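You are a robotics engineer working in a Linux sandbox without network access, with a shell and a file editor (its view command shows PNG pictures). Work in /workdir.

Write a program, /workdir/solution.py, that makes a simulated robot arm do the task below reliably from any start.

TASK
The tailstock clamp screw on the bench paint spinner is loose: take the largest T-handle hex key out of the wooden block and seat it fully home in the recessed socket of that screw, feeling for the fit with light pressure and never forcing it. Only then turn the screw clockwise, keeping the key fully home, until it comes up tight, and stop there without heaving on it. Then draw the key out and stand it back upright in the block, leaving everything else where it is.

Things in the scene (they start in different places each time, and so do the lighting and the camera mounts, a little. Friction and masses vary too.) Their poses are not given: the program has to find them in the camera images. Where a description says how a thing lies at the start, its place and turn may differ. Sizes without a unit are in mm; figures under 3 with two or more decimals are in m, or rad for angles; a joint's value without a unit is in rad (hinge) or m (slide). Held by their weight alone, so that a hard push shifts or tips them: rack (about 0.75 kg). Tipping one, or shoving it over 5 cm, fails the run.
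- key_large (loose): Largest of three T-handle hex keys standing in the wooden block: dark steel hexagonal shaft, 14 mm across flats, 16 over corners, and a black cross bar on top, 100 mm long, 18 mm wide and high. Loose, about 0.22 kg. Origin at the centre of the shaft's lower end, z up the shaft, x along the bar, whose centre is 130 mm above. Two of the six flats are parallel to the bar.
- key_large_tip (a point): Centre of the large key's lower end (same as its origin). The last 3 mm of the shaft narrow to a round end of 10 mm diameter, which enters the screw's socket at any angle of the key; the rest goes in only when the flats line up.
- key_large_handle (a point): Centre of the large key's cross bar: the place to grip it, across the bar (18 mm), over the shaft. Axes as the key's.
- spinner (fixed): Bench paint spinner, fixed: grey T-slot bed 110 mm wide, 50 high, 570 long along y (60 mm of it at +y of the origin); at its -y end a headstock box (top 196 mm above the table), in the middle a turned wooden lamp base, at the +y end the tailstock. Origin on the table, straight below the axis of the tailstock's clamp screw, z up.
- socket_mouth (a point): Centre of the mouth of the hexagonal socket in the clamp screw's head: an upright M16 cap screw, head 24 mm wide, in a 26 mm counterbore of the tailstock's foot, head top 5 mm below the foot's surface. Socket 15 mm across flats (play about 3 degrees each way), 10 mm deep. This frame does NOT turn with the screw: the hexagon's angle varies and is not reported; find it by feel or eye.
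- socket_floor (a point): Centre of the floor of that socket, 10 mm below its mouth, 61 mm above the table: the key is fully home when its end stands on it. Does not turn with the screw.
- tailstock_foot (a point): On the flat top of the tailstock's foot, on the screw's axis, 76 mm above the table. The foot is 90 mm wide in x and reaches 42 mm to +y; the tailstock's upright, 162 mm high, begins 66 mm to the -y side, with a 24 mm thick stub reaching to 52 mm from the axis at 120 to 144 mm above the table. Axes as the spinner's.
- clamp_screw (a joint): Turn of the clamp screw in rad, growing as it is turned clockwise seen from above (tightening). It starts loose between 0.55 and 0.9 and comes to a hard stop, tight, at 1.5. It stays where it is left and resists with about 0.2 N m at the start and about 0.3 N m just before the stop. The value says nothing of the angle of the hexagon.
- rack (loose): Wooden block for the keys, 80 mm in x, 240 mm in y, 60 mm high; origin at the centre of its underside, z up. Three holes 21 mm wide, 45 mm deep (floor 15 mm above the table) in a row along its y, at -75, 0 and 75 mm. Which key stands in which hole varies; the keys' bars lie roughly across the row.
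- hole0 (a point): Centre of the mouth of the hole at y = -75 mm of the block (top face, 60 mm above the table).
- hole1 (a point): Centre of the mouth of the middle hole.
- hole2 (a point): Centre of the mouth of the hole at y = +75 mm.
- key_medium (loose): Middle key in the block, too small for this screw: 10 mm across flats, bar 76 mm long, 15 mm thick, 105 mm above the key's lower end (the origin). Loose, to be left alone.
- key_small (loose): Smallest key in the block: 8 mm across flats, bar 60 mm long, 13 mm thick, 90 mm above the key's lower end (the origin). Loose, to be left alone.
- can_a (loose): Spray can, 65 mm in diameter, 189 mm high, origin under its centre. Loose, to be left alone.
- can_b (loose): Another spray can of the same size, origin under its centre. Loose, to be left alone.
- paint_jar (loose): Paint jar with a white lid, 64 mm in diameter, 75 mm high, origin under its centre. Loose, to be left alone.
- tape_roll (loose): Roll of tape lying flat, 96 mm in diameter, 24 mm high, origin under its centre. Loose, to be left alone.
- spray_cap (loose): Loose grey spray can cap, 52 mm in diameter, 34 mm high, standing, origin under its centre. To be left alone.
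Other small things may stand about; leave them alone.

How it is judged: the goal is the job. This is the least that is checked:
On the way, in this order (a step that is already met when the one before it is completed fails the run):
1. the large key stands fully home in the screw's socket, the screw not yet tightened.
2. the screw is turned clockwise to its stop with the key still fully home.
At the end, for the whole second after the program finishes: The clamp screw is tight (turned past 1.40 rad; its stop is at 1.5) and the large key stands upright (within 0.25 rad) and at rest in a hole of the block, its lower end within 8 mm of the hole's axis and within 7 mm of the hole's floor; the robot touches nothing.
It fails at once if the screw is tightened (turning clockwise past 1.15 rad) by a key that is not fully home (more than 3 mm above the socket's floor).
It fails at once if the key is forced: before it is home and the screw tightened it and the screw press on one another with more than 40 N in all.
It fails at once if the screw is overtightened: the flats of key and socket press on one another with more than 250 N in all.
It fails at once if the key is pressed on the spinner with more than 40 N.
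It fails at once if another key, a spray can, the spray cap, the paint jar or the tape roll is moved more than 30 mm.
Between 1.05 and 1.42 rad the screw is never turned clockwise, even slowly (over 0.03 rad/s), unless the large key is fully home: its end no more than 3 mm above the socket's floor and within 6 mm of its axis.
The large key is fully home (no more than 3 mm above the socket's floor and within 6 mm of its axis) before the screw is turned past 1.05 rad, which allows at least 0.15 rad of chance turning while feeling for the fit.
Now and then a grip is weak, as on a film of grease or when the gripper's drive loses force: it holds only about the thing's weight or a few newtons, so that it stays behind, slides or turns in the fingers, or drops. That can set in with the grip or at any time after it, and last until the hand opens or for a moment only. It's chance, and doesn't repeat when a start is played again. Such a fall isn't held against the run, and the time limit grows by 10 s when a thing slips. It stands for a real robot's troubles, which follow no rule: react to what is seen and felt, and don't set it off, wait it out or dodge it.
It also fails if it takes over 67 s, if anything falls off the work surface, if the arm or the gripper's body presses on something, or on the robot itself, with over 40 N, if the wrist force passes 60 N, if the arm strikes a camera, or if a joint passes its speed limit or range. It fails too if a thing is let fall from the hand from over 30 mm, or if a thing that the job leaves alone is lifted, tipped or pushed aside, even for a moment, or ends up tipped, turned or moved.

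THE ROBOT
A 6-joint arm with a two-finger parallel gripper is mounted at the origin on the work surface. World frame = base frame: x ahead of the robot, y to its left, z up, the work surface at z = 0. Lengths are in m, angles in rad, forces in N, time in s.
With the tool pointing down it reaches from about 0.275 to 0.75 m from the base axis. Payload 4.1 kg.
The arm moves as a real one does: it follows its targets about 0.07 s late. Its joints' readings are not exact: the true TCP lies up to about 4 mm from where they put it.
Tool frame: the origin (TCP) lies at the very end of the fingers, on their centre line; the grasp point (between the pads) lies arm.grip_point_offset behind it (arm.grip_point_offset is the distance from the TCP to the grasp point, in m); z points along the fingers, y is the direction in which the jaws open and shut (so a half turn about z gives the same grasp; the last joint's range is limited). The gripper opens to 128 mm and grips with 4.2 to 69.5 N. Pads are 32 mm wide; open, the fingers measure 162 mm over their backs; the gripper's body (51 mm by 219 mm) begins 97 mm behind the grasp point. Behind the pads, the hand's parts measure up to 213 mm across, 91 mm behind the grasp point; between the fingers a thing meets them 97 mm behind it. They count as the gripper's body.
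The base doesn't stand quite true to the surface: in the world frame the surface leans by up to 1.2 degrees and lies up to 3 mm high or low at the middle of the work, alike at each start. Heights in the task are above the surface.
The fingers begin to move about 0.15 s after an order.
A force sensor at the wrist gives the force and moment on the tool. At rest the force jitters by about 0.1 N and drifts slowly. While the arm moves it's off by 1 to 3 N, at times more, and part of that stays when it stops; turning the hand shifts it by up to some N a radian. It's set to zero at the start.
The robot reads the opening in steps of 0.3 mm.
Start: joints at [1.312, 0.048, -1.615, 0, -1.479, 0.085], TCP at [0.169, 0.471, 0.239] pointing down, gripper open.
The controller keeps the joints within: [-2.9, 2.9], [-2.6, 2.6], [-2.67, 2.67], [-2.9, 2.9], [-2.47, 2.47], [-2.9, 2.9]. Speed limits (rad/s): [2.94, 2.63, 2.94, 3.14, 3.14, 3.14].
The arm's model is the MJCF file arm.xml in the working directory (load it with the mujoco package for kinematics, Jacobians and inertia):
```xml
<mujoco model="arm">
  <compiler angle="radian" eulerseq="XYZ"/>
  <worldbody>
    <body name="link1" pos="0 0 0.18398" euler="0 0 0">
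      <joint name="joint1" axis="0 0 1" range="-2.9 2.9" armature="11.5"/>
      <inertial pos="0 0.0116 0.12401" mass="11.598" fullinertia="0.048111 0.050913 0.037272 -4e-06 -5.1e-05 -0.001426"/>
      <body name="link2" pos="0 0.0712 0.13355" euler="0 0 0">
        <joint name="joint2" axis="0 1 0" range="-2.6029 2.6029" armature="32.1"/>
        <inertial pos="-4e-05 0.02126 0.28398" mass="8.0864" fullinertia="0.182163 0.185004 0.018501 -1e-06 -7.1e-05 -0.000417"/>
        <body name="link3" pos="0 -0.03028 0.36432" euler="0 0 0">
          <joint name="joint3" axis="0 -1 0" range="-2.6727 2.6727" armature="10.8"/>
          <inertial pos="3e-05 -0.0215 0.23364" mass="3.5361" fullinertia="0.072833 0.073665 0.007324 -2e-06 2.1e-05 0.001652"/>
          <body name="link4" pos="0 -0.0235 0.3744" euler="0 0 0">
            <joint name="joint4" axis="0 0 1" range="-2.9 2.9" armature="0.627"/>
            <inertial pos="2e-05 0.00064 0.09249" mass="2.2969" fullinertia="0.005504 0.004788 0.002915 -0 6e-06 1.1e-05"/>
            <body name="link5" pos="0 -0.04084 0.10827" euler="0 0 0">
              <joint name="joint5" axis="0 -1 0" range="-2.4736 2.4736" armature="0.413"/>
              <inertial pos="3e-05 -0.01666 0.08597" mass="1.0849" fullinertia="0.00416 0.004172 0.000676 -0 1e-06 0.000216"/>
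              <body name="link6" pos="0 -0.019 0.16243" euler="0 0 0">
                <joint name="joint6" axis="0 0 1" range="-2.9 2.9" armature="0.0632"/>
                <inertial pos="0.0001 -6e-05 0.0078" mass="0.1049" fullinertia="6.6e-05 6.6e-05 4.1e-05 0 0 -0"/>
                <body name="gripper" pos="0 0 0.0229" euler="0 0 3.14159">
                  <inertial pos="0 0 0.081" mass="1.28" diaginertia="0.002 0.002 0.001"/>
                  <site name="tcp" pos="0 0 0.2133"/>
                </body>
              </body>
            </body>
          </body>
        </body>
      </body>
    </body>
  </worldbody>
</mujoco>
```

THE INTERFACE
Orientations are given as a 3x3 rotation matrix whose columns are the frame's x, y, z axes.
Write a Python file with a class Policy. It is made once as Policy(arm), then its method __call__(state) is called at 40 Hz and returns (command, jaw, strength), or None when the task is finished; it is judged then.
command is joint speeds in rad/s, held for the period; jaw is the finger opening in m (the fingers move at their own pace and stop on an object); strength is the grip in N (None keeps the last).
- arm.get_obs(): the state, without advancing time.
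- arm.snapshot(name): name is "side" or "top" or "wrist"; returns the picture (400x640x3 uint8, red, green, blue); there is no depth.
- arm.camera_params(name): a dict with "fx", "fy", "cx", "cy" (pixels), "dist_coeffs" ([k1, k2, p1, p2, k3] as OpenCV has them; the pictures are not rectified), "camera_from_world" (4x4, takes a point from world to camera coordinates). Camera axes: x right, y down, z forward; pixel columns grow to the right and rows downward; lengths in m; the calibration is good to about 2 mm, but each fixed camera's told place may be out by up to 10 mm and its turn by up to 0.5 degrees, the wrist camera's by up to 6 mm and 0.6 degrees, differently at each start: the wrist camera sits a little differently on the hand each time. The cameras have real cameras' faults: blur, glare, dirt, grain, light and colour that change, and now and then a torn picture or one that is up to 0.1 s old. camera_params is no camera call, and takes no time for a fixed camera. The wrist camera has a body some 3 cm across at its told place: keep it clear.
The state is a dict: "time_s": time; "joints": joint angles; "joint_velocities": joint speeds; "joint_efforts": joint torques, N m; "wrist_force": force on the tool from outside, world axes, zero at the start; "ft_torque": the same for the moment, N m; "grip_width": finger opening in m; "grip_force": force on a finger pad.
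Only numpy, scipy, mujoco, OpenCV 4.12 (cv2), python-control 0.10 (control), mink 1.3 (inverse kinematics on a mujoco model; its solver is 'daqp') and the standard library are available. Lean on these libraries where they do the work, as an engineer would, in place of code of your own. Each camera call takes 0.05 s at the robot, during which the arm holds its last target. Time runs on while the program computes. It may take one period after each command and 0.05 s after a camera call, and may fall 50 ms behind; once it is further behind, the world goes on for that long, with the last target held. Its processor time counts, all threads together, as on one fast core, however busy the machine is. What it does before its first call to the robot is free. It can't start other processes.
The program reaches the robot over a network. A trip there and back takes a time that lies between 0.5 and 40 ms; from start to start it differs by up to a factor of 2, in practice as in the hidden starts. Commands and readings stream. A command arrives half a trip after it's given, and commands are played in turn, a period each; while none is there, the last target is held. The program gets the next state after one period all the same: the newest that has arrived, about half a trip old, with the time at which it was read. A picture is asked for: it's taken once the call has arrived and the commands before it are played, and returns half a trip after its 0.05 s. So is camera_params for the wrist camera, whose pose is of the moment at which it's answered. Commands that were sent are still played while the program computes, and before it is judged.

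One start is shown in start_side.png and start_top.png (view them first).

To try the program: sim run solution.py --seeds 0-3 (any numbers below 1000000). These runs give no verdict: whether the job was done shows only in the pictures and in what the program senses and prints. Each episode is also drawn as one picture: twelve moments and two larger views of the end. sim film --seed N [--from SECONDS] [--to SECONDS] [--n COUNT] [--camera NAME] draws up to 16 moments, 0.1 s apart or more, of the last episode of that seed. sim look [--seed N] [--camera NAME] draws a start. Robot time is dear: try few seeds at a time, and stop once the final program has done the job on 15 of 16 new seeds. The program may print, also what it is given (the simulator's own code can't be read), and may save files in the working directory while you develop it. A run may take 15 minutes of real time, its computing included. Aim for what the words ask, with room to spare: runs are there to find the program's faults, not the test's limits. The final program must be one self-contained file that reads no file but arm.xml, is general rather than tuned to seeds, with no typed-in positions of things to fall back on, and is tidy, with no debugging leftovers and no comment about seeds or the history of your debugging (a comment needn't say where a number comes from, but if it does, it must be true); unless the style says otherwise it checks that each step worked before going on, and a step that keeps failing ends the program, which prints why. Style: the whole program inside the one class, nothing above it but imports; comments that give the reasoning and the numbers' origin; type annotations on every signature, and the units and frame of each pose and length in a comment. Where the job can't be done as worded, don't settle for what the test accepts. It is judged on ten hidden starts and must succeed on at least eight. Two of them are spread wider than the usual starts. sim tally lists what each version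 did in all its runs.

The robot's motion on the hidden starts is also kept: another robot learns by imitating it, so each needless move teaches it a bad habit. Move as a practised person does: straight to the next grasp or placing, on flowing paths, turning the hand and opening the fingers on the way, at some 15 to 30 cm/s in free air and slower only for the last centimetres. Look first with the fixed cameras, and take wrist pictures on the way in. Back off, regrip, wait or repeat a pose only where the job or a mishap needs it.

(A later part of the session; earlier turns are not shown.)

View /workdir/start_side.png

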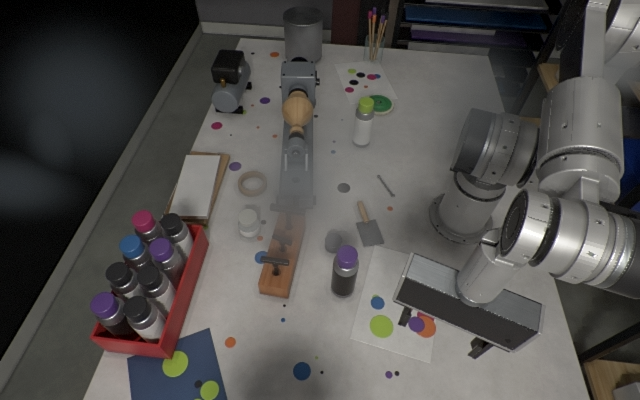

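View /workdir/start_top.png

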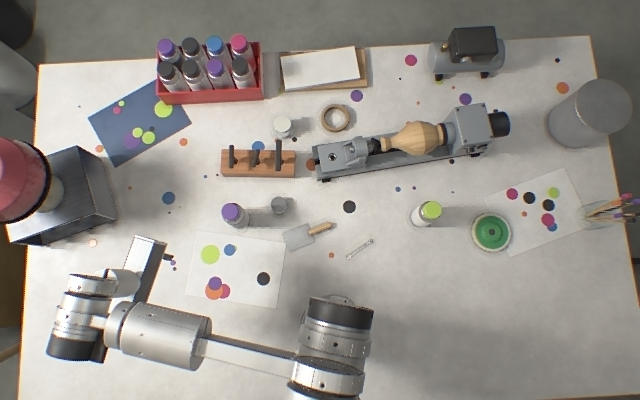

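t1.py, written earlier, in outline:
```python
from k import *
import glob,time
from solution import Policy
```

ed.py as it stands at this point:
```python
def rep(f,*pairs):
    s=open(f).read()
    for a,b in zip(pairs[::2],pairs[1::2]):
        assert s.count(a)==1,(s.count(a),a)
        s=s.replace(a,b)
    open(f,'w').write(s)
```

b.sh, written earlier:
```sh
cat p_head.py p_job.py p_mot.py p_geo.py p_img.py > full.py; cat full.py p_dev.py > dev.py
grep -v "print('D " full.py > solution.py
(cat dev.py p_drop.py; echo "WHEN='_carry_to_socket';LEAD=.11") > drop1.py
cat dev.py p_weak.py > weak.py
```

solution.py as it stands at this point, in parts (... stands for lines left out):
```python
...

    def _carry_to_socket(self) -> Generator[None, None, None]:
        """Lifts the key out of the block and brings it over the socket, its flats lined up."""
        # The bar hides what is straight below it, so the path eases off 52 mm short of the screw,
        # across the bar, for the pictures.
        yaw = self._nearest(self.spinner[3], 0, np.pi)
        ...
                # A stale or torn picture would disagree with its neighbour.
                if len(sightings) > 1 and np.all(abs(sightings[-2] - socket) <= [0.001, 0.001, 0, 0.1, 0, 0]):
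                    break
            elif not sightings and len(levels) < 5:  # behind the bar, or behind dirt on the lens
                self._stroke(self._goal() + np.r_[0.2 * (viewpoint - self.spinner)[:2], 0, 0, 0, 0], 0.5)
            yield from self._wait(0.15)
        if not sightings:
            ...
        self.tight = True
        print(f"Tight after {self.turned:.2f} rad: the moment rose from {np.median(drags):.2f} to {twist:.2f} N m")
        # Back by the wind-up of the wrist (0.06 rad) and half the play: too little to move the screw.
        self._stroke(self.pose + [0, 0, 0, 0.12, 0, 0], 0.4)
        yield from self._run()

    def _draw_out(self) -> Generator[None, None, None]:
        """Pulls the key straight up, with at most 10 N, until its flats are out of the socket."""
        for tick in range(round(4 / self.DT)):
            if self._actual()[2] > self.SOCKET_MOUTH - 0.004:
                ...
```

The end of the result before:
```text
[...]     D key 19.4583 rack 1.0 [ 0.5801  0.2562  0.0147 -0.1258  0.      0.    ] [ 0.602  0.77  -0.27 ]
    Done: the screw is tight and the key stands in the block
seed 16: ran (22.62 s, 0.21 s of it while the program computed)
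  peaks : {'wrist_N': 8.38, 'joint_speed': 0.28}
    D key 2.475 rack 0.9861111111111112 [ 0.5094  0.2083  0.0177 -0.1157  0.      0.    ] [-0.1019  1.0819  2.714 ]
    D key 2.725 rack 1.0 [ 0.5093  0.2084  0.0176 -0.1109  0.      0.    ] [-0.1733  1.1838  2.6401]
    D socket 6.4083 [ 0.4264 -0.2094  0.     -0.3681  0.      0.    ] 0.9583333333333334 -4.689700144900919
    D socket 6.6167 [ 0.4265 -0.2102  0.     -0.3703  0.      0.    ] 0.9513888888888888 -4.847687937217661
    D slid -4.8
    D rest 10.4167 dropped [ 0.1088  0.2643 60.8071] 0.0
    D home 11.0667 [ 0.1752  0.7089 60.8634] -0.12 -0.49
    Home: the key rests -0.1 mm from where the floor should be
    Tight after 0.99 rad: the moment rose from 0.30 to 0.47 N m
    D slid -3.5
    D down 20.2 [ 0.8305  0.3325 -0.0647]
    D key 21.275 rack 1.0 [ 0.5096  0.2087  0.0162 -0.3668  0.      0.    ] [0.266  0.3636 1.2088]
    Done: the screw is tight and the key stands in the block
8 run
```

```bash
cd /workdir; cat > t10.py <<'E'
from t1 import *
import sys
S=Policy(None)
for s in sys.argv[1:]:
    d=pickle.load(open(f'data/s{s}.pk','rb'));S.cameras=d['cams'];S.mount=d['mount']
    L=[l for l in d['log'] if '_tighten' in l['step']];z=np.array([(S._tool(l['joints'])@l['hold'])[2,3] for l in L])*1e3;W=np.array([np.r_[l['wrist_force'],l['ft_torque']]-l['tare'] for l in L])
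    free=np.mean([l['ft_torque'][2]-l['tare'][5] for l in d['log'] if '_carry_to_rack' in l['step']][5:15])
    P=d['pics'];v=[S._view(p['n'],p['im'],p['o0']) for p in (P[1],P[2],P[4],P[-1])];sp=S._find_fixtures(v[0])[1][1]
    from itertools import product
    q,sp2=S._match(v[1],S.spinner_pattern,sp[[0,1,3]]+np.array(list(product((-.025,0,.025),(-.025,0,.025),(0,)))));k=P[-1]['socket'];o=[]
    for h in range(3):
        if h==d['hole']:continue
        sc,j,p=max((*(lambda r:(r[0],j,r[1]))(S._scan(v[2],'red',S.key_shapes[j][:1],S._hole_pose(P[-1]['rack'],h),.021,.003,np.linspace(-.7,.7,15))),) for j in(1,2))
        a,f=S._fit([v[2]],'red',S.key_shapes[j][:1],p,(.003,.003,0,.1,0,0));b,g=S._fit([v[3]],'red',S.key_shapes[j][:1],a,(.003,.003,0,.1,0,0));o.append((((b-a)[[0,1,3]]*1e3).round(1).tolist(),round(float(g),1)))
    print(s,'z',z[0].round(1),(z.min()-z[0]).round(2),(z.max()-z[0]).round(2),'up',W[:,2].mean().round(1),W[:,2].max().round(1),'T',(W[:,5].max()-free).round(2),'spin',((sp-k)[:2]*1e3).round(),((sp2-k)[:2]*1e3).round(),round(q,2),o,'H',max(l['pose'][2] for l in d['log'][150:]).round(3))
E
python t10.py 9 10 11 12 13 14 15 16
```

```text
9 z 60.8 -0.04 0.0 up 4.1 6.2 T 0.52 spin [11.  0.] [ 6. 27.] 0.8 [([0.9, 0.1, -41.7], 0.2), ([0.1, -0.2, -0.3], 0.8)] H 0.11
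10 z 59.4 -0.65 0.01 up 3.4 4.4 T 0.49 spin [4. 5.] [2. 9.] 0.81 [([0.1, 0.1, -0.2], 0.9), ([0.2, 0.0, 0.1], 1.0)] H 0.148
11 z 60.9 -0.03 0.02 up 4.1 6.6 T 0.57 spin [-12.  -0.] [ 22. -11.] 0.77 [([-0.6, 0.5, -2.9], 1.0), ([-1.3, 0.2, 14.0], 0.9)] H 0.148
12 z 61.2 -0.04 0.03 up 3.9 6.4 T 0.54 spin [2. 7.] [ 10. -11.] 0.64 [([0.2, 1.1, -8.5], 0.7), ([0.4, -0.2, -0.9], 0.9)] H 0.11
13 z 60.9 -0.02 0.05 up 4.3 6.9 T 0.53 spin [16.  9.] [ -1. -12.] 0.81 [([0.2, 0.1, -1.3], 0.9), ([0.1, -0.1, -2.0], 1.0)] H 0.121
14 z 61.4 -0.05 0.02 up 4.3 7.9 T 0.54 spin [-0.  6.] [ 16. -11.] 0.8 [([1.0, -0.2, -34.1], 0.5), ([-0.7, 0.5, -3.5], 0.9)] H 0.11
15 z 60.3 -0.03 0.03 up 4.0 6.6 T 0.57 spin [-1.  6.] [-4. 12.] 0.76 [([0.1, -0.0, 1.8], 0.9), ([-0.5, 1.3, 5.0], 0.8)] H 0.148
16 z 60.9 -0.03 0.04 up 4.1 8.1 T 0.58 spin [ -6. -11.] [ 16. -17.] 0.73 [([0.1, 0.1, -1.5], 0.9), ([-0.0, -0.1, 3.3], 1.0)] H 0.148
```

```bash
cd /workdir; python - <<'E'
from ed import rep
rep('p_job.py',"eases off 52 mm","eases off 58 mm","0.052","0.058","elif not sightings and len(levels) < 5:","elif len(levels) < 6:","0.2 * (viewpoint - self.spinner)[:2], 0, 0, 0, 0], 0.5)","0.15 * (viewpoint - self.spinner)[:2], 0, 0, 0, 0], 0.4)",
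"""0.12, 0, 0], 0.4)
        yield from self._run()
""","""0.12, 0, 0], 0.4)
        yield from self._run()
        if start[2] - now[2] > 0.0004:  # a sound grip gives about 0.05 mm
            raise self.Slipped("the fingers crept down the key, so the grip is too weak to carry it")
""")
E
sh b.sh; awk 'length>120{print FILENAME": "FNR": "length}' solution.py; cat solution.py | head -420
```

```bash
cd /workdir; sleep 2; sed -n '421,860p' solution.py; wc -l solution.py
```

```text
solution.py: 382: 129
solution.py: 578: 124
solution.py: 796: 147
solution.py: 1023: 124
from __future__ import annotations

from collections import deque
from collections.abc import Callable, Generator, Sequence
from itertools import permutations, product
from types import SimpleNamespace

import cv2
import mink
import mujoco
import numpy as np
from scipy.optimize import least_squares
from scipy.spatial.transform import Rotation


class Policy:
    """Tightens the tailstock's clamp screw with the large T-handle key and puts the key back.

    Units are m, rad, s, N and N m unless a comment says mm or px. Frames:
      bench  the world frame levelled onto the work surface, which is its z = 0;
      tool   origin at the TCP, z along the fingers, y across the jaws;
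      key    origin at the key's tip, z up the shaft, x along the bar.
    A "pose" is the vector (x, y, z, yaw, pitch, roll), in the bench frame unless said otherwise;
    a "frame" is the same thing as a 4x4 matrix. The arm is always steered by the pose of the key,
    and while the hand is empty by the pose that a key would have in it.
    A "view" is a picture with its calibration (see _view). The steps of the job are generators
    that yield once per control period.
    """

    class Failed(Exception):
        """A step keeps failing; the message says why."""

    class Slipped(Exception):
        """The key is no longer held as it was."""

    DT = 0.025  # s, the control period

    # The surface in the world frame, alike at each start, surveyed by wrist camera and touch:
    # height at the base (m), and slopes along x and y.
    SURFACE = (0.0016, -0.002, 0.0155)

    # Heights above the bench (m), from the task's description.
    HOLE_FLOOR, RACK_TOP = 0.015, 0.060
    SOCKET_FLOOR, SOCKET_MOUTH, FOOT_TOP = 0.061, 0.071, 0.076
    HOLES = (-0.075, 0.0, 0.075)  # m along the block's y
    # Large, medium and small key (m): bar length, bar thickness, bar height, shaft across flats.
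    KEYS = ((0.100, 0.018, 0.130, 0.014), (0.076, 0.015, 0.105, 0.010), (0.060, 0.013, 0.090, 0.008))
    KEY_WEIGHT = 2.2  # N, of the large one

    # Outline of a finger as the wrist camera sees it, fitted in the same survey: the two ends of
    # each edge (mm: tool x, distance out from the pad's face, tool z) and its number of samples.
    FINGER_EDGES = (
        ((13.5, 1.5, 0.1), (13.5, 7.0, 0.1), 4),  # end of the pad
        ((14.9, 10.0, -0.7), (14.9, 14.0, -0.7), 3),  # end of the finger
        ((15.0, 15.5, -4.0), (14.9, 17.7, -88.0), 20),  # back of the finger
        ((-15.6, 0.1, -33.0), (-15.6, 0.2, -3.0), 8),  # far edge of the pad
        ((20.1, 21.0, -102.3), (20.1, 37.0, -102.3), 8),  # the slide that carries the finger
    )

    GRIP_DEPTH = 0.014  # m, bar's centre behind the TCP: its whole 18 mm side lies on the pads
    JAW_OPEN = 0.036  # m: 9 mm clear of the bar, and clear of the next key, 75 mm away
    GRIP = 55.0  # N: firm, for only the pads' friction keeps the key from swinging about them

    def __init__(self, arm: object) -> None:
        cv2.setNumThreads(1)  # the time of all threads counts
        self.arm = arm
        model = mujoco.MjModel.from_xml_path("arm.xml")
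        self.commanded = mink.Configuration(model)  # the joint targets sent so far
        self.sensed = mink.Configuration(model)
        self.task = mink.FrameTask("tcp", "site", position_cost=1.0, orientation_cost=0.5)
        model.jnt_range[2, 1] = -0.2  # rad: keeps the elbow bent, for straight it is singular
        # 2 rad/s is three quarters of the lowest joint speed limit.
        self.limits = [mink.ConfigurationLimit(model, gain=0.15, min_distance_from_limits=0.03),
                       mink.VelocityLimit(model, {f"joint{i}": 2.0 for i in range(1, 7)})]
        height, slope_x, slope_y = self.SURFACE
        self.bench = self._frame([0, 0, height, 0, -slope_x, slope_y])  # bench in the world

        # Shapes are lists of convex parts: their corners (m, the thing's own frame).
        self.key_shapes = [self._key_shape(*size) for size in self.KEYS]
        self.socket_shape = [self._ring(0.0078, 24, [self.SOCKET_MOUTH]),
                             self._ring(0.013, 24, [self.FOOT_TOP])]

        # Patterns are rows of a point (own frame), how wooden it looks and, for the spinner, how
        # light (0 to 1). Sizes that the task does not give were measured in the top picture.
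        rows = self._pattern_rows
        self.rack_pattern = np.array(
            rows((-36, -22, 22, 36), range(-114, 115, 19), 60, 1)  # top face
            + rows((-60, -49, 49, 60), range(-114, 115, 19), 40, 0)  # bench around it
            + rows(range(-36, 37, 12), (-143, -131, 131, 143), 40, 0))
        self.spinner_pattern = np.array(
            rows((-8, 8), range(-330, -159, 17), 132, 1, 0.7)  # lamp base
            + rows((-40, -25, 25, 40), (-290, -270, -250), 132, 1, 0.7)
            + rows((-40, 40), (-160, -175), 110, 0, 0.4)  # beside its neck
            + rows((-36, -22, 22, 36), (-20, 0, 20, 36, 52), 76, 0, 0.5)  # foot
            + rows((-5, 0, 5), (-4, 4), 74, 0, 0.1)  # socket
            + rows((-3, 3), (50, 55), 50, 0, 0.1)  # T-slot
            + rows((-10, 0, 10), (-133, -141), 132, 0, 0.1)  # tailstock's cone
            + rows((-40, 0, 40), (-400, -430, -460), 196, 0, 0.5)  # headstock
            + rows((-25, 0, 25), (-515, -540), 150, 0, 0.1)  # motor
            + rows((-85, 85), range(-340, 61, 40), 25, 0, 0.9)  # bench around it
            + rows((-72, 72), (-40, -15, 10), 25, 0, 0.9)
            + rows(range(-45, 46, 15), (72,), 25, 0, 0.9))

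        # Frames of the key in the tool: as planned, and as last measured.
        self.planned_hold = self._frame([0, 0, self.KEYS[0][2] - self.GRIP_DEPTH, 0, 0, np.pi])
        self.hold = self.planned_hold
        self.holding = False
        self.bar_mark: float | None = None  # _bar_level just after the bar was gripped across
        self.first: dict[str, SimpleNamespace] = {}  # views kept for later use
        self.cameras: dict[str, dict] = {}
        self.told_mount = self.mount = np.eye(4)  # wrist camera in the tool: as told, as measured
        self.rack = np.zeros(6)  # pose of the block
        self.spinner = np.zeros(6)  # pose of the spinner, as a fixed camera sees it
        self.hole = 0  # which of its holes the large key came from
        self.socket = np.zeros(6)  # pose on the bench below the socket, x towards a corner of it

        self.pose = np.zeros(6)  # commanded pose of the key
        self.strokes: list[SimpleNamespace] = []  # movements under way, see _stroke
        self.jaw, self.grip = self.JAW_OPEN, self.GRIP
        self.light_grip = 4.5  # N, for a fallen key
        self.turned = 0.0  # rad that the seated key has been turned clockwise
        self.tight = False
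        self.untouched = True  # the key still stands as it did at the start
        self.state: dict = {}
        self.wrenches: deque[np.ndarray] = deque(maxlen=6)  # latest force and moment, world axes
        self.tare = np.zeros(6)
        self.job = self._job()

    def __call__(self, state: dict) -> tuple[np.ndarray, float, float] | None:
        self.state = state
        self.wrenches.append(np.r_[state["wrist_force"], state["ft_torque"]])
        try:
            next(self.job)
        except StopIteration:
            return None
        except self.Failed as reason:
            print(f"Stopped: {reason}")
            return None
        tool = self.bench @ self._frame(self.pose) @ np.linalg.inv(self.hold)  # in the world
        self.task.set_target(mink.SE3.from_matrix(tool))
        speeds = mink.solve_ik(self.commanded, [self.task], self.DT, "daqp", 1e-7, limits=self.limits)
        self.commanded.integrate_inplace(speeds, self.DT)
        return speeds, self.jaw, self.grip

    # ------------------------------------------------------------------ the job

    def _job(self) -> Generator[None, None, None]:
        """The whole task. After a mishap it finds the key again and goes on from where that is."""
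        key, place = self._survey(), "rack"
        failed_seatings = 0
        for _ in range(6):
            try:
                if place == "bench":
                    yield from self._pick_up_fallen(key)
                else:
                    yield from self._pick(key, place)
                    if place == "rack":
                        yield from self._carry_to_socket()
                    if not self.tight:
                        if (yield from self._seat()):
                            yield from self._tighten()
                        else:  # stood in the block and taken afresh, the key is square in the hand again
                            print("The key did not go home; putting it back")
                            failed_seatings += 1
                    yield from self._draw_out()
                slid = yield from self._carry_to_rack()
                yield from self._stand_in_rack(slid)
                dropped = False
            except self.Slipped as mishap:
                print(f"Mishap at {self.state['time_s']:.1f} s: {mishap}")
                dropped = True
            yield from self._let_go()
            key, place = yield from self._locate_key(dropped)
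            if place == "rack" and self.tight:
                print("Done: the screw is tight and the key stands in the block")
                return
            if failed_seatings == 2:
                raise self.Failed("the key does not go home in the socket")
        raise self.Failed("the key keeps slipping")

    def _survey(self) -> np.ndarray:
        """Finds block, spinner and large key from the start pose; returns the key's rough pose."""
        self.commanded.update(self.state["joints"])
        self.pose = self._actual()
        self.cameras = {name: self.arm.camera_params(name) for name in ("wrist", "top", "side")}
        self.told_mount = self.mount = np.linalg.inv(
            self.cameras["wrist"]["camera_from_world"] @ self.bench @ self._tool(self.state["joints"]))
        for _ in range(4):  # a picture may be torn
            self.first = {name: self._look(name) for name in self.cameras}
            fixed = [self.first["top"], self.first["side"]]
            found = self._find_fixtures(fixed[0])
            if min(score for score, _ in found) < 0.75:  # a clean view scores 0.8 to 0.9
                found = [a if a[0] > b[0] else b for a, b in zip(found, self._find_fixtures(fixed[1]))]
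            (rack_score, self.rack), (spinner_score, self.spinner) = found
            if min(rack_score, spinner_score) > 0.55 and self._calibrate([self.first["wrist"]]) > 0.4:
                racks = [self._find_rack(view) for view in fixed]
                self.rack, self.socket = np.mean(racks, 0), self.spinner
                return self._find_large_key(fixed, racks)
        raise self.Failed("cannot make out the block, the spinner or the fingers in the pictures")

    def _pick(self, key: np.ndarray, place: str) -> Generator[None, None, None]:
        """Grips, across its bar, the key that stands at about this pose in the "rack" or "socket"."""
        self.jaw = self.JAW_OPEN
        if self.untouched or np.any(abs(self.pose - key)[[0, 1, 3]] > (0.02, 0.02, 0.3)):
            key = yield from self._approach(key, place)
        if self.untouched:  # the key marks its hole far better than the block's half-hidden outline
            self.rack[:2] += (key - self._upright_in("rack"))[:2]
            self.untouched = False
        # Lined up in the first half of the descent, before the fingers are level with the bar.
        self._stroke(np.r_[key[:2], self._goal()[2], key[3:]], 0.45)
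        self._stroke(key, max(0.95, 8 * (self._goal()[2] - key[2])))
        yield from self._run(until=0.1)  # the fingers start 0.15 s after the order
        yield from self._close(self.KEYS[0][1])
        # The pads have centred and squared the bar; along it and in pitch the key is as it stood.
        hold = self._pose(np.linalg.solve(self._tool(self.state["joints"]), self._frame(key)), 0)  # in the tool
        self._set_hold(self._frame([hold[0], 0, hold[2], 0, hold[4], np.pi]))
        self.bar_mark = self._bar_level(self._look("wrist"))

    def _approach(self, key: np.ndarray, place: str) -> Generator[None, None, np.ndarray]:
        """Sweeps over to a standing key's rough pose; returns its pose as measured on the way in."""
        key[3] = self._nearest(key[3], 0, np.pi)  # the way round that keeps the last joint central
        # 90 mm up, the fingers pass over the spray cans and the camera has the block in view.
        self._stroke(self._at(key, key[2] + 0.09))
        yield from self._run(until=0.3)
        self._stroke(self._at(key, key[2] + 0.045), 0.9)  # the fingers stay 22 mm above the bar
        sightings = 0
        for attempt in range(10):
            view = self._look("wrist")
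            if not sightings:  # with the fingers at a second opening, the calibration is firmer
                self._calibrate([self.first["wrist"], view])
            seen = self._find_standing_key(view, place, key[3], 0.3 if attempt < 2 else 0.9)
            if seen is not None:
                key, sightings = seen, sightings + 1
                if sightings == 2:  # the second is taken at low speed, when its age matters little
                    return key
                self._stroke(self._at(key, self._goal()[2]), 0.7)
            elif attempt == 3 and self.untouched:  # from afar, another key may have been taken for it
                self.rack = self._find_rack(view)
                key = self._find_large_key([view], [self.rack])
                self._stroke(self._at(key, key[2] + 0.07))
                yield from self._run()
            yield from self._wait(0.2)
        raise self.Failed("the wrist camera does not see the large key where it should stand")

    def _close(self, width: float) -> Generator[None, None, None]:
        """Shuts the fingers and checks that they bear on something of about this width (m)."""
        self.jaw = 0.0
        for _ in range(round(0.7 / self.DT)):  # twice what closing takes
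            if self.state["grip_width"] > width + 0.008:
                self._zero_sensor()
                self.tare[2] -= self.KEY_WEIGHT  # zero is to mean that the key hangs free
            yield from self._tick()
            if self.state["grip_force"] > 0.8 * self.grip and abs(self.state["grip_width"] / width - 1) < 0.12:
                self.holding = True
                return
        raise self.Slipped("the fingers got no firm hold")

    def _carry_to_socket(self) -> Generator[None, None, None]:
        """Lifts the key out of the block and brings it over the socket, its flats lined up."""
        # The bar hides what is straight below it, so the path eases off 58 mm short of the screw,
        # across the bar, for the pictures.
        yaw = self._nearest(self.spinner[3], 0, np.pi)
        viewpoint = np.r_[self._apply(self._frame(self.spinner), np.array([0, 0.058, 0])), yaw, 0, 0]
        height = self._clearance(self.pose, viewpoint)
        self._stroke(self._at(self.pose, height))
        self._stroke(self._at(viewpoint, height), delay=0.5)  # by then the tip has left the hole
        yield from self._run(until=0.5)
        self._stroke(self._at(viewpoint, self.FOOT_TOP + 0.028), 0.9)  # room for a key that slid
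        yield from self._wait(0.2)
        sightings, levels = [], []
        for _ in range(10):
            view = self._look("wrist")
            levels.append(self._bar_level(view))
            socket, found = self._find_socket(view, 0.008 if sightings else 0.036)
            if found > 0.45:
                self.socket = socket
                sightings.append(socket)
                # A stale or torn picture would disagree with its neighbour.
                if len(sightings) > 1 and np.all(abs(sightings[-2] - socket) <= [0.001, 0.001, 0, 0.1, 0, 0]):
                    break
            elif len(levels) < 6:  # behind the bar, or behind dirt on the lens
                self._stroke(self._goal() + np.r_[0.15 * (viewpoint - self.spinner)[:2], 0, 0, 0, 0], 0.4)
            yield from self._wait(0.15)
        if not sightings:
            raise self.Failed("the wrist camera does not see the socket")
        self.socket[3] = np.mean(sightings[-2:], 0)[3]
        above = self._at(self.socket, self._goal()[2])
        above[3] = self._nearest(above[3], yaw, np.pi / 3)  # the bar points at a corner of the shaft
        self._stroke(above, 0.8)
        self._stroke(self._at(above, self.FOOT_TOP + 0.003 + self._slide(levels)), 1.0)
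        yield from self._run(until=0.05)

    def _seat(self) -> Generator[None, None, bool]:
        """Works the key into the socket; returns whether it stands on the floor with its flats bearing.

        Where it comes to rest tells what is wrong: 10 mm above the floor it is on the screw's head,
        7 mm above it the round end is in but the flats do not line up.
        """
        deadline = self.state["time_s"] + 14  # leaves time for a second attempt
        yield from self._sink(aim=self.pose[2] > self.SOCKET_MOUTH)
        outcome = "dropped"
        while outcome != "missed" and self.state["time_s"] < deadline:
            gap, yaw, previous = self._actual()[2] - self.SOCKET_FLOOR, self.pose[3], outcome
            if previous == "loose" or previous == "dropped" and gap > 0.0083:
                outcome = yield from self._feel_for_hole(0.006)
            else:
                outcome = yield from self._feel_for_flats()
            if outcome == "bears":
                gap = self._actual()[2] - self.SOCKET_FLOOR
                if previous == "bears" or abs(gap) < 0.002 and 0 < yaw - self.pose[3] < 0.2:
                    if abs(gap) > 0.002:  # let go of, it stands home under its own weight
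                        raise self.Slipped("the key is in the socket but has shifted in the fingers")
                    print(f"Home: the key rests {1000 * gap:+.1f} mm from where the floor should be")
                    return True
                # The flats may have caught just inside the mouth: ease them, to let it sink on.
                self._stroke(self.pose + [0, 0, 0, 0.07 * np.sign(self._felt()[2]), 0, 0], 0.3)
            yield from self._sink(aim=False)
        return False

    def _sink(self, aim: bool) -> Generator[None, None, None]:
        """Lowers the key over the screw until it rests on something, giving way to what it meets."""
        resting = 0
        for tick in range(round(5 / self.DT)):
            if aim and (tick == 0 or tick < 10 and self._felt()[1] < 2):  # the last move is still dying away
                self._zero_sensor()
            side, up, twist = self._felt()
            now = self._actual()
            resting = resting + 1 if (up > 1.5 or now[2] < self.SOCKET_FLOOR - 0.006) and not self.strokes else 0
            if resting == 5:
                return
            # Friction leaves the arm up to 1 mm off its target: take that out until something is felt.
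            aim = aim and up < 1.5 and (tick < 10 or np.linalg.norm(side) < 0.4)
            slide = 3.0 * (self.socket - now)[:2] * (aim and tick > 3)
            speed = np.interp(self.pose[2] - self.SOCKET_MOUTH, (0.001, 0.004), (0.006, 0.012))
            yield from self._feel_on(side, slide, self._press(up, speed), 2 * (twist - np.clip(twist, -0.015, 0.015)))

    def _feel_for_hole(self, widest: float) -> Generator[None, None, str]:
        """Spirals out to `widest` (m) under light pressure, a turn every 0.8 s.

        Ends when the tip has "dropped", or is "caught" by a wall, or has "missed" the hole.
        """
        start, level, radius, phase = self.pose, self._actual()[2], 0.0, 0.0
        growth = widest / 3  # m/s: the turns lie closer than the hole's catch is wide
        for _ in range(round(5 / self.DT)):
            side, up, _ = self._felt()
            if self._actual()[2] < level - 0.001:
                return "dropped"
            if np.linalg.norm(side) > 1.5 + 0.5 * max(up, 3):  # more than friction gives
                self._stroke(np.r_[(start + self.pose)[:2] / 2, self.pose[2:]], 0.3)
                return "caught"
            if radius > widest:
                break
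            slide = 0j
            if up > 1.5:
                radius, phase = radius + growth * self.DT, phase + 8 * self.DT
                slide = (growth + 8j * radius) * np.exp(1j * phase)
            yield from self._feel_on(side, np.array([slide.real, slide.imag]), self._press(up, 0.006))
        self._stroke(np.r_[start[:2], self.pose[2:]], 0.4)
        return "missed"

    def _feel_for_flats(self) -> Generator[None, None, str]:
        """Turns under light pressure, through the play clockwise, then back by a full sixth of a turn.

        Ends when the key has "dropped", or its flats meet resistance ("bears"), or it stays "loose".
        """
        start, level, direction = self.pose[3], self._actual()[2], -1
        for _ in range(round(8 / self.DT)):
            side, up, twist = self._felt()
            if self._actual()[2] < level - 0.001 and up < 1.5:
                return "dropped"
            if -direction * twist > 0.06:  # a third of what turns the screw
                return "bears"
            if self.pose[3] < start - 0.22:
                direction = 1
            if self.pose[3] > start + 1.0:
                break
            # The zero of the moment wanders by up to 0.15 N m per rad of turn: let the tare follow.
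            self.tare[5] += 2.5 * np.clip(twist, -0.02, 0.02) * self.DT
            # At 0.25 rad/s the 0.12 rad of play last long enough for the drop to be felt.
            turn = 0.25 * direction + 2 * twist if up > 1.2 or self.pose[2] < self.SOCKET_FLOOR - 0.005 else 0.0
            rise = self._press(up, 0.006)
            yield from self._feel_on(side, np.zeros(2), rise if self.pose[2] > self.SOCKET_FLOOR - 0.007 else max(rise, 0), turn)
        return "loose"

    def _tighten(self) -> Generator[None, None, None]:
        """Turns clockwise, pressing lightly, until the moment jumps at the stop; then eases off."""
        start, before = self._actual(), self.turned
        # The screw's drag of 0.2 to 0.3 N m is followed over 0.5 s, as the sensor's zero wanders.
        drags: deque[float] = deque([0.28] * 20, maxlen=20)
        while True:
            side, up, twist = self._felt()
            now = self._actual()
            self.turned = before + start[3] - now[3]
            # No stop is due in the first 0.6 rad, so there only a plainer jump is believed.
            if twist > np.median(drags) + (0.11 if self.turned > 0.5 else 0.2):
                break
            drags.append(twist)
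            self._check_grip()
            if not -0.004 < now[2] - start[2] < 0.0015:
                raise self.Slipped("the hand does not stay at the height of the seated key")
            if self.turned - before > 1.4:  # the stop is at most 0.95 rad away
                raise self.Failed("the screw does not come up tight")
            # Met at 0.25 rad/s, the stop takes the moment to about 0.5 N m before the hand is still.
            speed = np.interp(self.turned, (0, 0.06, 0.4, 0.5), (0.25, 0.55, 0.55, 0.25))
            # Whatever the force reads, the hand is never sent above the height at which it was home.
            rise = min(self._press(up, 0.002), 5 * (start[2] - self.pose[2]))
            yield from self._feel_on(side, np.zeros(2), rise, -speed)
        self.tight = True
        print(f"Tight after {self.turned:.2f} rad: the moment rose from {np.median(drags):.2f} to {twist:.2f} N m")
        # Back by the wind-up of the wrist (0.06 rad) and half the play: too little to move the screw.
        self._stroke(self.pose + [0, 0, 0, 0.12, 0, 0], 0.4)
        yield from self._run()
        if start[2] - now[2] > 0.0004:  # a sound grip gives about 0.05 mm
            raise self.Slipped("the fingers crept down the key, so the grip is too weak to carry it")

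    def _draw_out(self) -> Generator[None, None, None]:
        """Pulls the key straight up, with at most 10 N, until its flats are out of the socket."""
        for tick in range(round(4 / self.DT)):
            if self._actual()[2] > self.SOCKET_MOUTH - 0.004:
                # The second half of a stroke carries this speed on into the next move.
```

```text
                self._stroke(self.pose + [0, 0, 0.0067, 0, 0, 0], 0.5, delay=-0.25)
                return
            self._check_grip()
            side, up, _ = self._felt()
            yield from self._feel_on(side, np.zeros(2), np.clip(0.003 * (up + 10), 0, min(0.025, 0.004 * tick)))
        raise self.Slipped("the key binds in the socket")

    def _carry_to_rack(self) -> Generator[None, None, float]:
        """Brings the key's tip to just above its hole; returns how far it slid on the way (m)."""
        hole = self._upright_in("rack")
        # A key that hangs aslant, after a fall, has the hand leaning: over the spinner's side, in reach.
        across = self._nearest(hole[3], self.pose[3] if self.hold[2, 2] < -0.97 else -np.pi, np.pi)
        hole[3] = np.clip(self.pose[3], across - 0.15, across + 0.15)  # clear of the other bars
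        height = max(self._clearance(self.pose, hole), self.pose[2])
        self._stroke(self._at(self.pose, height))
        # Half way up, the key is clear of the spinner or has plainly stayed behind.
        self._stroke(self._at(hole, height), delay=self._time_left() / 2)
        yield from self._run(until=0.6)
        self._stroke(self._at(hole, self.RACK_TOP + 0.028), 0.8)  # room for a key that slid
        yield from self._wait(0.3)
        slid = self._slide([self._bar_level(self._look("wrist"))])
        self._stroke(self._at(hole, self.RACK_TOP + 0.006 + slid), 0.8)
        yield from self._run(until=0.1)
        return slid

    def _stand_in_rack(self, slid: float) -> Generator[None, None, None]:
        """Lowers the key, which may hang `slid` (m) low, into its hole until the floor bears it."""
        misses = 0
        for tick in range(round(8 / self.DT)):
            if tick == 0 or tick < 10 and self._felt()[1] < 2:  # the last move is still dying away
                self._zero_sensor()
            side, up, _ = self._felt()
            gap = self._actual()[2] - self.HOLE_FLOOR
            # Rubbing on the wall pushes sideways too; the floor pushes only up.
            if gap < -0.005 or gap < 0.006 + 1.5 * slid and up > 2.2 + np.linalg.norm(side):
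                return
            if up > 3 and gap > 0.04:
                misses += (yield from self._feel_for_hole(0.012)) != "dropped"
                if misses == 3:
                    break
            # Slow at the rim and at the floor: a touch gives about 1.5 N for each mm/s.
            above = self.pose[2] - self.HOLE_FLOOR - slid
            speed = np.interp(above, (0.001, 0.005, 0.018, 0.033, 0.042), (0.007, 0.016, 0.07, 0.07, 0.018))
            yield from self._feel_on(side, np.zeros(2), self._press(up - 1, speed))
        if gap > 0.02:  # from any lower it slides home when let go
            raise self.Failed("the key does not go down into its hole")

    def _let_go(self) -> Generator[None, None, None]:
        """Opens the fingers and lifts them clear of the bar, high enough to see all of it."""
        empty = self.state["grip_width"] < 0.012
        self.holding = False
        self.jaw = max(self.JAW_OPEN, self.state["grip_width"] + 0.018)
        for pace in np.linspace(0.9, 0, 10):  # while the fingers open, any move under way is braked
            self._advance(pace)
            yield
        self.strokes.clear()
        self.grip = self.GRIP
        self._set_hold(self.planned_hold)
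        self.pose[3] = self._nearest(self.pose[3], self.commanded.q[0] - self.commanded.q[5], 2 * np.pi)
        self._stroke(self.pose + [0, 0, 0.02 if empty else 0.055, 0, 0, 0])
        yield from self._run(until=0.05)

    # ------------------------------------------------------------------ finding the key again

    def _locate_key(self, dropped: bool) -> Generator[None, None, tuple[np.ndarray, str]]:
        """Pose of the key, and whether it is in the "rack", in the "socket" or on the "bench"."""
        for attempt in range(4):
            view = self._look("wrist")
            for place in ("rack", "socket"):
                if np.linalg.norm(self._upright_in(place)[:2] - view.tool[:2, 3]) < 0.15:
                    key = self._find_standing_key(view, place, self.pose[3], np.pi / 2)
                    if key is not None:
                        return key, place
            if dropped and attempt == 1:
                # From here the camera takes in the 0.25 m around that a key may tumble.
                self.jaw = 0.128
                self._stroke(self._at(self.pose, 0.2))
                yield from self._run()
            elif dropped and attempt > 1:
                key = self._find_fallen_key(view)
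                if key is not None:
                    self.first["fallen"] = view
                    return key, "bench"
            yield from self._wait(0.1)
        raise self.Failed("the key is nowhere to be seen")

    def _over_fallen(self, key: np.ndarray, along: float, above: float) -> np.ndarray:
        """Steering pose that puts the TCP `above` (m) the point `along` (m) a lying key's shaft, the
        jaws across the shaft and the tip on the camera's side."""
        frame = self._frame(key)
        point = self._apply(frame, np.array([0, 0, along]))
        yaw = np.arctan2(-frame[1, 2], -frame[0, 2])
        if not -2.0 < yaw < 2.7:  # the last joint's range leaves only the other way round
            yaw -= np.pi * np.sign(yaw)
        level = point[2] if point[2] > 0.025 else 0.008  # nothing that could prop it is under 24 mm
        return np.r_[point[:2], level + above - self.planned_hold[2, 3], yaw, 0, 0]

    def _is_hemmed_in(self, key: np.ndarray) -> bool:
        """Whether block, other keys or spinner leave no room to take a lying key by its bar's ends."""
        bar = self._frame(self._over_fallen(key, self.KEYS[0][2], 0))
        # Footprints (m, about the TCP) of the open fingers and of the gripper's body, 108 mm higher.
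        fingers = self._apply(bar, self._box((-0.017, 0.017), (-0.075, -0.05, 0.05, 0.075), (0,)))
        body = self._apply(bar, self._box((-0.026, 0.026), np.linspace(-0.11, 0.11, 12), (0,)))
        # Each: the points, the pose of what they must miss, and its middle y and half sizes (m, own frame).
        tests = [(body, self.rack, y, (0.045, 0.03)) for hole, y in enumerate(self.HOLES) if hole != self.hole]
        if bar[2, 3] + self.planned_hold[2, 3] < self.RACK_TOP:
            tests += [(fingers, self.rack, 0.0, (0.045, 0.125)), (fingers, self.spinner, -0.225, (0.07, 0.295))]
        return any((abs(self._apply(np.linalg.inv(self._frame(pose)), points)[:, :2] - [0, middle]) < half).all(1).any()
                   for points, pose, middle, half in tests)

    def _feel_down(self, goal: np.ndarray, start: float) -> Generator[None, None, float]:
        """Lowers the hand to a pose, by feel once the TCP is below `start` (m); returns what is left (m)."""
        self._stroke(self._at(goal, max(start - self.planned_hold[2, 3], goal[2] + 0.02)))
        yield from self._wait(self._time_left() + 0.2)
        self._zero_sensor()
        while (gap := self.pose[2] - goal[2]) > 0 and self._felt()[1] < 3:
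            yield from self._feel_on(np.zeros(2), np.zeros(2), -min(0.022, 0.006 + 2 * gap))
        if gap > 0:  # take the push off what it met
            self.pose[2] = self._actual()[2]
        return gap

    def _grip_fallen(self, key: np.ndarray, along: float, width: float) -> Generator[None, None, None]:
        """Grips a lying key from above, `along` (m) its shaft, where it has this width (m)."""
        self.jaw = width + 0.016
        # Block and spinner are known to be clear of the fingers; the jar, 75 mm high, may not be.
        if (yield from self._feel_down(self._over_fallen(key, along, -0.007), 0.085)) > 0.006:
            self._stroke(self._over_fallen(key, along, 0.2))
            yield from self._run()
            raise self.Failed("something is in the fingers' way beside the fallen key")
        yield from self._close(width)

    def _pick_up_fallen(self, key: np.ndarray) -> Generator[None, None, None]:
        """Takes a lying key lightly by the two ends of its bar, so that lifted it swings upright."""
        length, _, height, _ = self.KEYS[0]
        self._stroke(self._over_fallen(key, 0.1, 0.2))
        yield from self._wait(self._time_left() + 0.2)
        view = self._look("wrist")
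        key, found = self._fit_fallen_key([self.first["fallen"], view], key)
        if found < 0.5:
            raise self.Failed("cannot make out how the fallen key lies")
        if self._is_hemmed_in(key):
            key = yield from self._shift_fallen(key, view)
        # 4.5 N mostly carries the key and lets it swing; where it did not, the grip is firmer next time.
        self.grip, self.light_grip = self.light_grip, 1.7 * self.light_grip
        yield from self._grip_fallen(key, height, length)
        # The bar goes up and over the tip, which so stays where it is.
        self._stroke(self._at(self.pose, key[2] + height + 0.012 - self.planned_hold[2, 3]), 1.8)
        self._stroke(np.r_[key[:2], self._goal()[2:]], 1.5, delay=0.6)
        yield from self._wait(self._time_left() + 0.2)
        self.grip = self.GRIP
        yield from self._wait(0.3)
        self._set_hold(self._find_hanging_key(self._look("wrist")))
        self.bar_mark = None

    def _shift_fallen(self, key: np.ndarray, view: SimpleNamespace) -> Generator[None, None, np.ndarray]:
        """Moves a lying key by its shaft to the nearest place with room at its bar; returns its pose."""
        shifts = [np.r_[point, 0, 0, 0] for radius in (0.02, 0.04, 0.06, 0.08) for point in self._ring(radius, 12, [0])]
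        shift = next((s for s in shifts if not self._is_hemmed_in(key + 0.7 * s) and not self._is_hemmed_in(key + s)), None)
        if shift is None:
            raise self.Failed("there is no room to take the fallen key")
        # Take it where the fingers' footprints (m, key frame) look most like bare, light bench.
        places = np.linspace(0.03, 0.1, 8)
        prints = np.array([self._box((-0.034, -0.022, 0.022, 0.034), (0,), z + np.linspace(-0.02, 0.02, 5))
                           for z in places])
        bare = self._sample(view.grey, self._project(view, self._apply(self._frame(key), prints))).mean(1)
        yield from self._grip_fallen(key, places[bare.argmax()], 0.015)
        goal = self.pose + shift
        self._stroke(self.pose + [0, 0, 0.04, 0, 0, 0])  # over cap and tape roll
        self._stroke(self._goal() + shift, delay=0.5)
        yield from self._run(until=0.5)
        yield from self._feel_down(goal, 0.04)
        self.holding, self.jaw = False, self.JAW_OPEN
        yield from self._wait(0.3)
        self._stroke(self.pose + [0, 0, 0.085, 0, 0, 0])
        yield from self._run(until=0.3)
        return key + shift

    # ------------------------------------------------------------------ moving and feeling

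    @staticmethod
    def _progress(stroke: SimpleNamespace) -> float:
        """Share of a stroke that is done: the minimum-jerk profile of a person's reach."""
        u = min(max(stroke.time / stroke.duration, 0.0), 1.0)
        return u ** 3 * (10 - 15 * u + 6 * u * u)

    def _goal(self) -> np.ndarray:
        """The pose at which the strokes under way will end."""
        return self.pose + sum((1 - self._progress(s)) * s.change for s in self.strokes)

    def _time_left(self) -> float:
        """Seconds until the strokes under way end."""
        return max((s.duration - s.time for s in self.strokes), default=0.0)

    def _stroke(self, goal: np.ndarray, duration: float | None = None, delay: float = 0.0) -> None:
        """Adds a straight stroke on to a pose. Strokes that overlap in time make a rounded path."""
        change = goal - self._goal()
        if duration is None:  # peaks at about 0.3 m/s and 1.5 rad/s
            duration = 0.65 + max(np.linalg.norm(change[:3]) / 0.25, np.linalg.norm(change[3:]) / 1.1)
        self.strokes.append(SimpleNamespace(change=change, duration=duration, time=-delay))

    def _advance(self, pace: float = 1.0) -> None:
        """Moves the commanded pose one period along the strokes, at a share of their pace."""
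        for stroke in self.strokes:
            done = self._progress(stroke)
            stroke.time += pace * self.DT
            self.pose = self.pose + (self._progress(stroke) - done) * stroke.change
        self.strokes = [s for s in self.strokes if s.time < s.duration]

    def _tick(self) -> Generator[None, None, None]:
        """One control period, watching that a held key is still between the fingers."""
        self._advance()
        yield
        if self.holding and self.state["grip_width"] < 0.012:
            raise self.Slipped("the key has left the fingers")

    def _check_grip(self) -> None:
        """Gives up a grip whose force has gone, or whose fingers the bar is prising open."""
        if self.state["grip_force"] < 0.4 * self.grip or self.state["grip_width"] > self.KEYS[0][1] + 0.002:
            raise self.Slipped("the grip has gone slack")

    def _run(self, until: float = 0.0) -> Generator[None, None, None]:
        """Follows the strokes until they have that many seconds left."""
        while self._time_left() > until:
            yield from self._tick()

    def _wait(self, seconds: float) -> Generator[None, None, None]:
        """Lets time pass; strokes under way go on."""
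        for _ in range(round(seconds / self.DT)):
            yield from self._tick()

    def _actual(self) -> np.ndarray:
        """Pose of the key as the joints' readings put it."""
        return self._pose(self._tool(self.state["joints"]) @ self.hold, self.pose[3])

    def _set_hold(self, hold: np.ndarray) -> None:
        """Takes a new frame of the key in the tool (m) without moving the hand."""
        self.pose = self._pose(self._frame(self.pose) @ np.linalg.solve(self.hold, hold), self.pose[3])
        self.hold = hold

    def _zero_sensor(self) -> None:
        """Takes the latest readings as no contact: the sensor's zero shifts with every move."""
        self.tare = np.mean(self.wrenches, 0)

    def _felt(self) -> tuple[np.ndarray, float, float]:
        """Sideways force on the tip (N, x and y), upward force (N), anticlockwise moment (N m).

        The sideways force comes from the moments, which drift far less than the forces do.
        """
        wrench = (self.wrenches[-1] + self.wrenches[-2]) / 2 - self.tare
        lever = 0.2133 + self.hold[2, 3]  # m, from the hand's flange (arm.xml) to the key's tip
        return np.array([-wrench[4], wrench[3]]) / lever, wrench[2], wrench[5]

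    @staticmethod
    def _press(up: float, speed: float) -> float:
        """Upward speed (m/s) that sinks at `speed` while free and settles on 4 N in contact.

        The arm gives about 10 N/mm and answers 0.12 s late, which allows 0.5 mm/s for each N.
        """
        return float(np.interp(up, (0.7, 1.8, 4, 12, 25), (-speed, -0.0011, 0, 0.004, 0.02)))

    def _feel_on(self, side: np.ndarray, slide: np.ndarray, rise: float,
                 turn: float = 0.0) -> Generator[None, None, None]:
        """One period at given speeds (m/s, rad/s, bench axes), giving way to a sideways force (N)."""
        give = np.clip(0.002 * (side - np.clip(side, -0.25, 0.25)), -0.006, 0.006)
        self.pose = self.pose + np.r_[slide + give, rise, turn, 0, 0] * self.DT
        yield from self._tick()

    def _clearance(self, start: np.ndarray, end: np.ndarray) -> float:
        """Height (m) at which the key's tip clears all that stands between two poses."""
        path = np.linspace(start[:2], end[:2], 40)
        # A spray can shows as a brightly coloured cap, 189 mm up, in both fixed pictures.
        beside = np.array(list(product((-0.03, 0, 0.03), repeat=2)))
        caps = np.insert((path[:, None] + beside).reshape(-1, 2), 2, 0.185, 1)
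        if np.all([self._sample(view.paint, self._project(view, caps)) > 0.3
                   for view in (self.first["top"], self.first["side"])], 0).any():
            return 0.21
        others = np.array([self._hole_pose(self.rack, h)[:2] for h in range(3) if h != self.hole])
        if np.linalg.norm(path[:, None] - others, axis=2).min() < 0.065:
            return 0.148  # the medium key's bar reaches 128 mm
        return self.FOOT_TOP + 0.034

    # ------------------------------------------------------------------ geometry

    @staticmethod
    def _frame(pose: Sequence[float]) -> np.ndarray:
        """4x4 frame of a pose (m, rad), in the pose's own parent frame."""
        frame = np.eye(4)
        frame[:3, :3] = Rotation.from_euler("ZYX", pose[3:]).as_matrix()
        frame[:3, 3] = pose[:3]
        return frame

    @staticmethod
    def _pose(frame: np.ndarray, near: float) -> np.ndarray:
        """Pose (m, rad) of a frame, in the same parent frame, its yaw within pi of `near`."""
        pose = np.r_[frame[:3, 3], Rotation.from_matrix(frame[:3, :3]).as_euler("ZYX")]
        pose[3] = Policy._nearest(pose[3], near, 2 * np.pi)
        return pose

    @staticmethod
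    def _nearest(angle: float, near: float, period: float) -> float:
        """The angle (rad) closest to `near` that differs from `angle` by whole periods."""
        return angle + period * round((near - angle) / period)

    @staticmethod
    def _apply(frame: np.ndarray, points: np.ndarray) -> np.ndarray:
        """Points (m) given in a frame, expressed in that frame's parent."""
        return points @ frame[:3, :3].T + frame[:3, 3]

    @staticmethod
    def _at(pose: np.ndarray, height: float) -> np.ndarray:
        """The pose stood upright, at a height (m) above the bench."""
        return np.r_[pose[:2], height, pose[3], 0, 0]

    @staticmethod
    def _box(*spans: Sequence[float]) -> np.ndarray:
        """Corners of a box, from its spans in x, y and z (m, own frame)."""
        return np.array(list(product(*spans)), float)

    @staticmethod
    def _ring(radius: float, corners: int, heights: Sequence[float]) -> np.ndarray:
        """Corners of regular polygons about z at some heights, one corner on x (m, own frame)."""
        angles = np.arange(corners) * 2 * np.pi / corners
        return np.array([[radius * np.cos(a), radius * np.sin(a), z] for z in heights for a in angles])

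    @staticmethod
    def _pattern_rows(xs: Sequence[float], ys: Sequence[float], z: float, *values: float) -> list[list[float]]:
        """Rows (point in m, values) for a grid of points given in mm, in a thing's own frame."""
        return [[x / 1000, y / 1000, z / 1000, *values] for x in xs for y in ys]

    def _key_shape(self, length: float, thick: float, height: float, flats: float) -> list[np.ndarray]:
        """Bar and shaft (m, key frame). The bar's edges are rounded, as the pictures show."""
        radius = 0.3 * thick
        core = np.array([length, thick, thick]) / 2 - radius
        octant = np.array(list(product((0, 1), repeat=3))[1:])
        bar = np.vstack([self._box(*zip(-h, h)) for h in core + radius * octant / np.sqrt(octant.sum(1))[:, None]])
        return [bar + [0, 0, height], self._ring(flats / np.sqrt(3), 6, [0.001, height - thick / 2])]

    def _hole_pose(self, rack: np.ndarray, hole: int) -> np.ndarray:
        """Pose of a key standing in the middle of a hole of the block, its bar across the row."""
        floor = self._apply(self._frame(rack), np.array([0, self.HOLES[hole], self.HOLE_FLOOR]))
        return np.r_[floor, rack[3:]]

    def _upright_in(self, place: str) -> np.ndarray:
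        """Pose of the large key standing in its hole of the "rack" or in the "socket"."""
        return self._hole_pose(self.rack, self.hole) if place == "rack" else self._at(self.socket, self.SOCKET_FLOOR)

    def _tool(self, joints: np.ndarray) -> np.ndarray:
        """Frame of the tool on the bench (m) at some joint angles (rad)."""
        self.sensed.update(joints)
        return np.linalg.solve(self.bench, self.sensed.get_transform_frame_to_world("tcp", "site").as_matrix())

    # ------------------------------------------------------------------ pictures and outlines

    def _look(self, name: str) -> SimpleNamespace:
        """Takes a picture with the named camera."""
        before = self.arm.get_obs()
        picture = self.arm.snapshot(name)
        return self._view(name, picture, before)

    def _view(self, name: str, picture: np.ndarray, state: dict) -> SimpleNamespace:
        """A picture with the frames (m, on the bench) of its `camera` and of the `tool`.

        Each thing is sought in the channel in which it is darkest against its surroundings: keys
        in `red`, where wood is bright, fingers and socket in `green`. `wood`, `paint` and `grey` run
        from 0 to 1, and `clear` marks the pixels that the hand does not hide.
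        """
        told = self.cameras[name]
        red, green, blue = cv2.split(cv2.GaussianBlur(picture.astype(np.float32), (0, 0), 0.8))
        tool = self._tool(state["joints"])
        camera = tool @ self.mount if name == "wrist" else np.linalg.inv(told["camera_from_world"] @ self.bench)
        # The brightest large thing in sight is the bench, which gives the white balance.
        r, g, b = (c / max(np.percentile(c[:320:8, ::8], 75), 1) for c in (red, green, blue))
        # Wood has more red than green and more green than blue; red and yellow paint have only one.
        wood = np.clip(8 * np.minimum(r - g, 1.5 * (g - b)) / (r + 0.1), 0, 1)
        view = SimpleNamespace(told=told, camera=camera, tool=tool, opening=state["grip_width"],
                               red=red, green=green, wood=wood, paint=abs(g - b) / (np.maximum(g, b) + 0.05) * (wood < 0.3), grey=np.minimum(g, 1),
                               clear=np.ones(red.shape, np.uint8))
        if name == "wrist":
            # The gripper's body and slides, then the fingers, with a margin (m, tool frame).
            self._hide(view, [self._box((-0.03, 0.022), (-0.11, 0.11), (-0.13, -0.102))], tool)
            self._hide(view, [self._box((-0.017, 0.017), side * (view.opening / 2 + np.array([-0.001, 0.019])),
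                                        (-0.102, 0.001)) for side in (1, -1)], tool)
        return view

    def _hide(self, view: SimpleNamespace, shape: list[np.ndarray], frame: np.ndarray) -> None:
        """Marks the pixels behind a shape (at a frame on the bench, m) as unusable."""
        for part in shape:
            hull = cv2.convexHull(self._project(view, self._apply(frame, part)).round().astype(np.int32))
            cv2.fillConvexPoly(view.clear, hull, 0)
            cv2.polylines(view.clear, [hull], True, 0, 4)  # blur spreads an edge by about 2 px

    @staticmethod
    def _project(view: SimpleNamespace, points: np.ndarray) -> np.ndarray:
        """Pixels of points (m, bench frame), given in an array of any shape."""
        told = view.told
        local = (points - view.camera[:3, 3]) @ view.camera[:3, :3]
        ray = local[..., :2] / np.maximum(local[..., 2:], 0.01)
        # Radial distortion only, held constant beyond the picture's corners, where the polynomial
        # folds back. The tangential terms come to under half a pixel.
        r2 = np.minimum(ray[..., :1] ** 2 + ray[..., 1:] ** 2, 1.2)
        k1, k2, _, _, k3 = told["dist_coeffs"]
        return ray * (1 + r2 * (k1 + r2 * (k2 + r2 * k3))) * [told["fx"], told["fy"]] + [told["cx"], told["cy"]]

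    @staticmethod
    def _sample(image: np.ndarray, pixels: np.ndarray) -> np.ndarray:
        """Values of an image at pixels (an array of any shape); zero outside it."""
        grid = pixels.reshape(-1, pixels.shape[-2], 2).astype(np.float32)
        return cv2.remap(image, grid, None, cv2.INTER_LINEAR).reshape(pixels.shape[:-1])

    def _outline(self, view: SimpleNamespace, shape: list[np.ndarray], frame: np.ndarray,
                 count: int = 48) -> tuple[np.ndarray, np.ndarray]:
        """Points round the outline of a shape (m, its own frame) and their outward normals (px).

        The shape is at `frame` on the bench. A key's bar hides its shaft.
        """
        points, normals, front = [], [], None
        for part in shape:
            pixels = self._project(view, self._apply(frame, part)).astype(np.float32)
            order = cv2.convexHull(pixels, returnPoints=False).ravel()
            following = np.roll(order, -1)
            sides = pixels[following] - pixels[order]
            lengths = np.hypot(*sides.T) + 1e-9
            # Spaced as if the outline were as wide as long, so that a bar's ends count too.
            spans = np.sqrt((sides @ np.linalg.inv(np.cov(pixels[order].T) + np.eye(2)) * sides).sum(1)) + 1e-9
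            along = np.interp((np.arange(count) + 0.5) / count * spans.sum(),
                              np.r_[0, spans.cumsum()], np.arange(len(order) + 1))
            side, share = along.astype(int), along[:, None] % 1
            seen = np.ones(count, bool)
            if front is None:
                front = pixels[order]
            else:
                seen[:] = [cv2.pointPolygonTest(front, tuple(p), True) < -2
                           for p in pixels[order[side]] + share * sides[side]]
            points.append((part[order[side]] * (1 - share) + part[following[side]] * share)[seen])
            normals.append((sides[side, ::-1] * [1, -1] / lengths[side, None])[seen])
        return np.vstack(points), np.vstack(normals)

    def _contrast(self, image: np.ndarray, pixels: np.ndarray, normals: np.ndarray) -> np.ndarray:
        """Scores outline points (px) by how much lighter it is a normal's length outside than inside.

1146 solution.py
```

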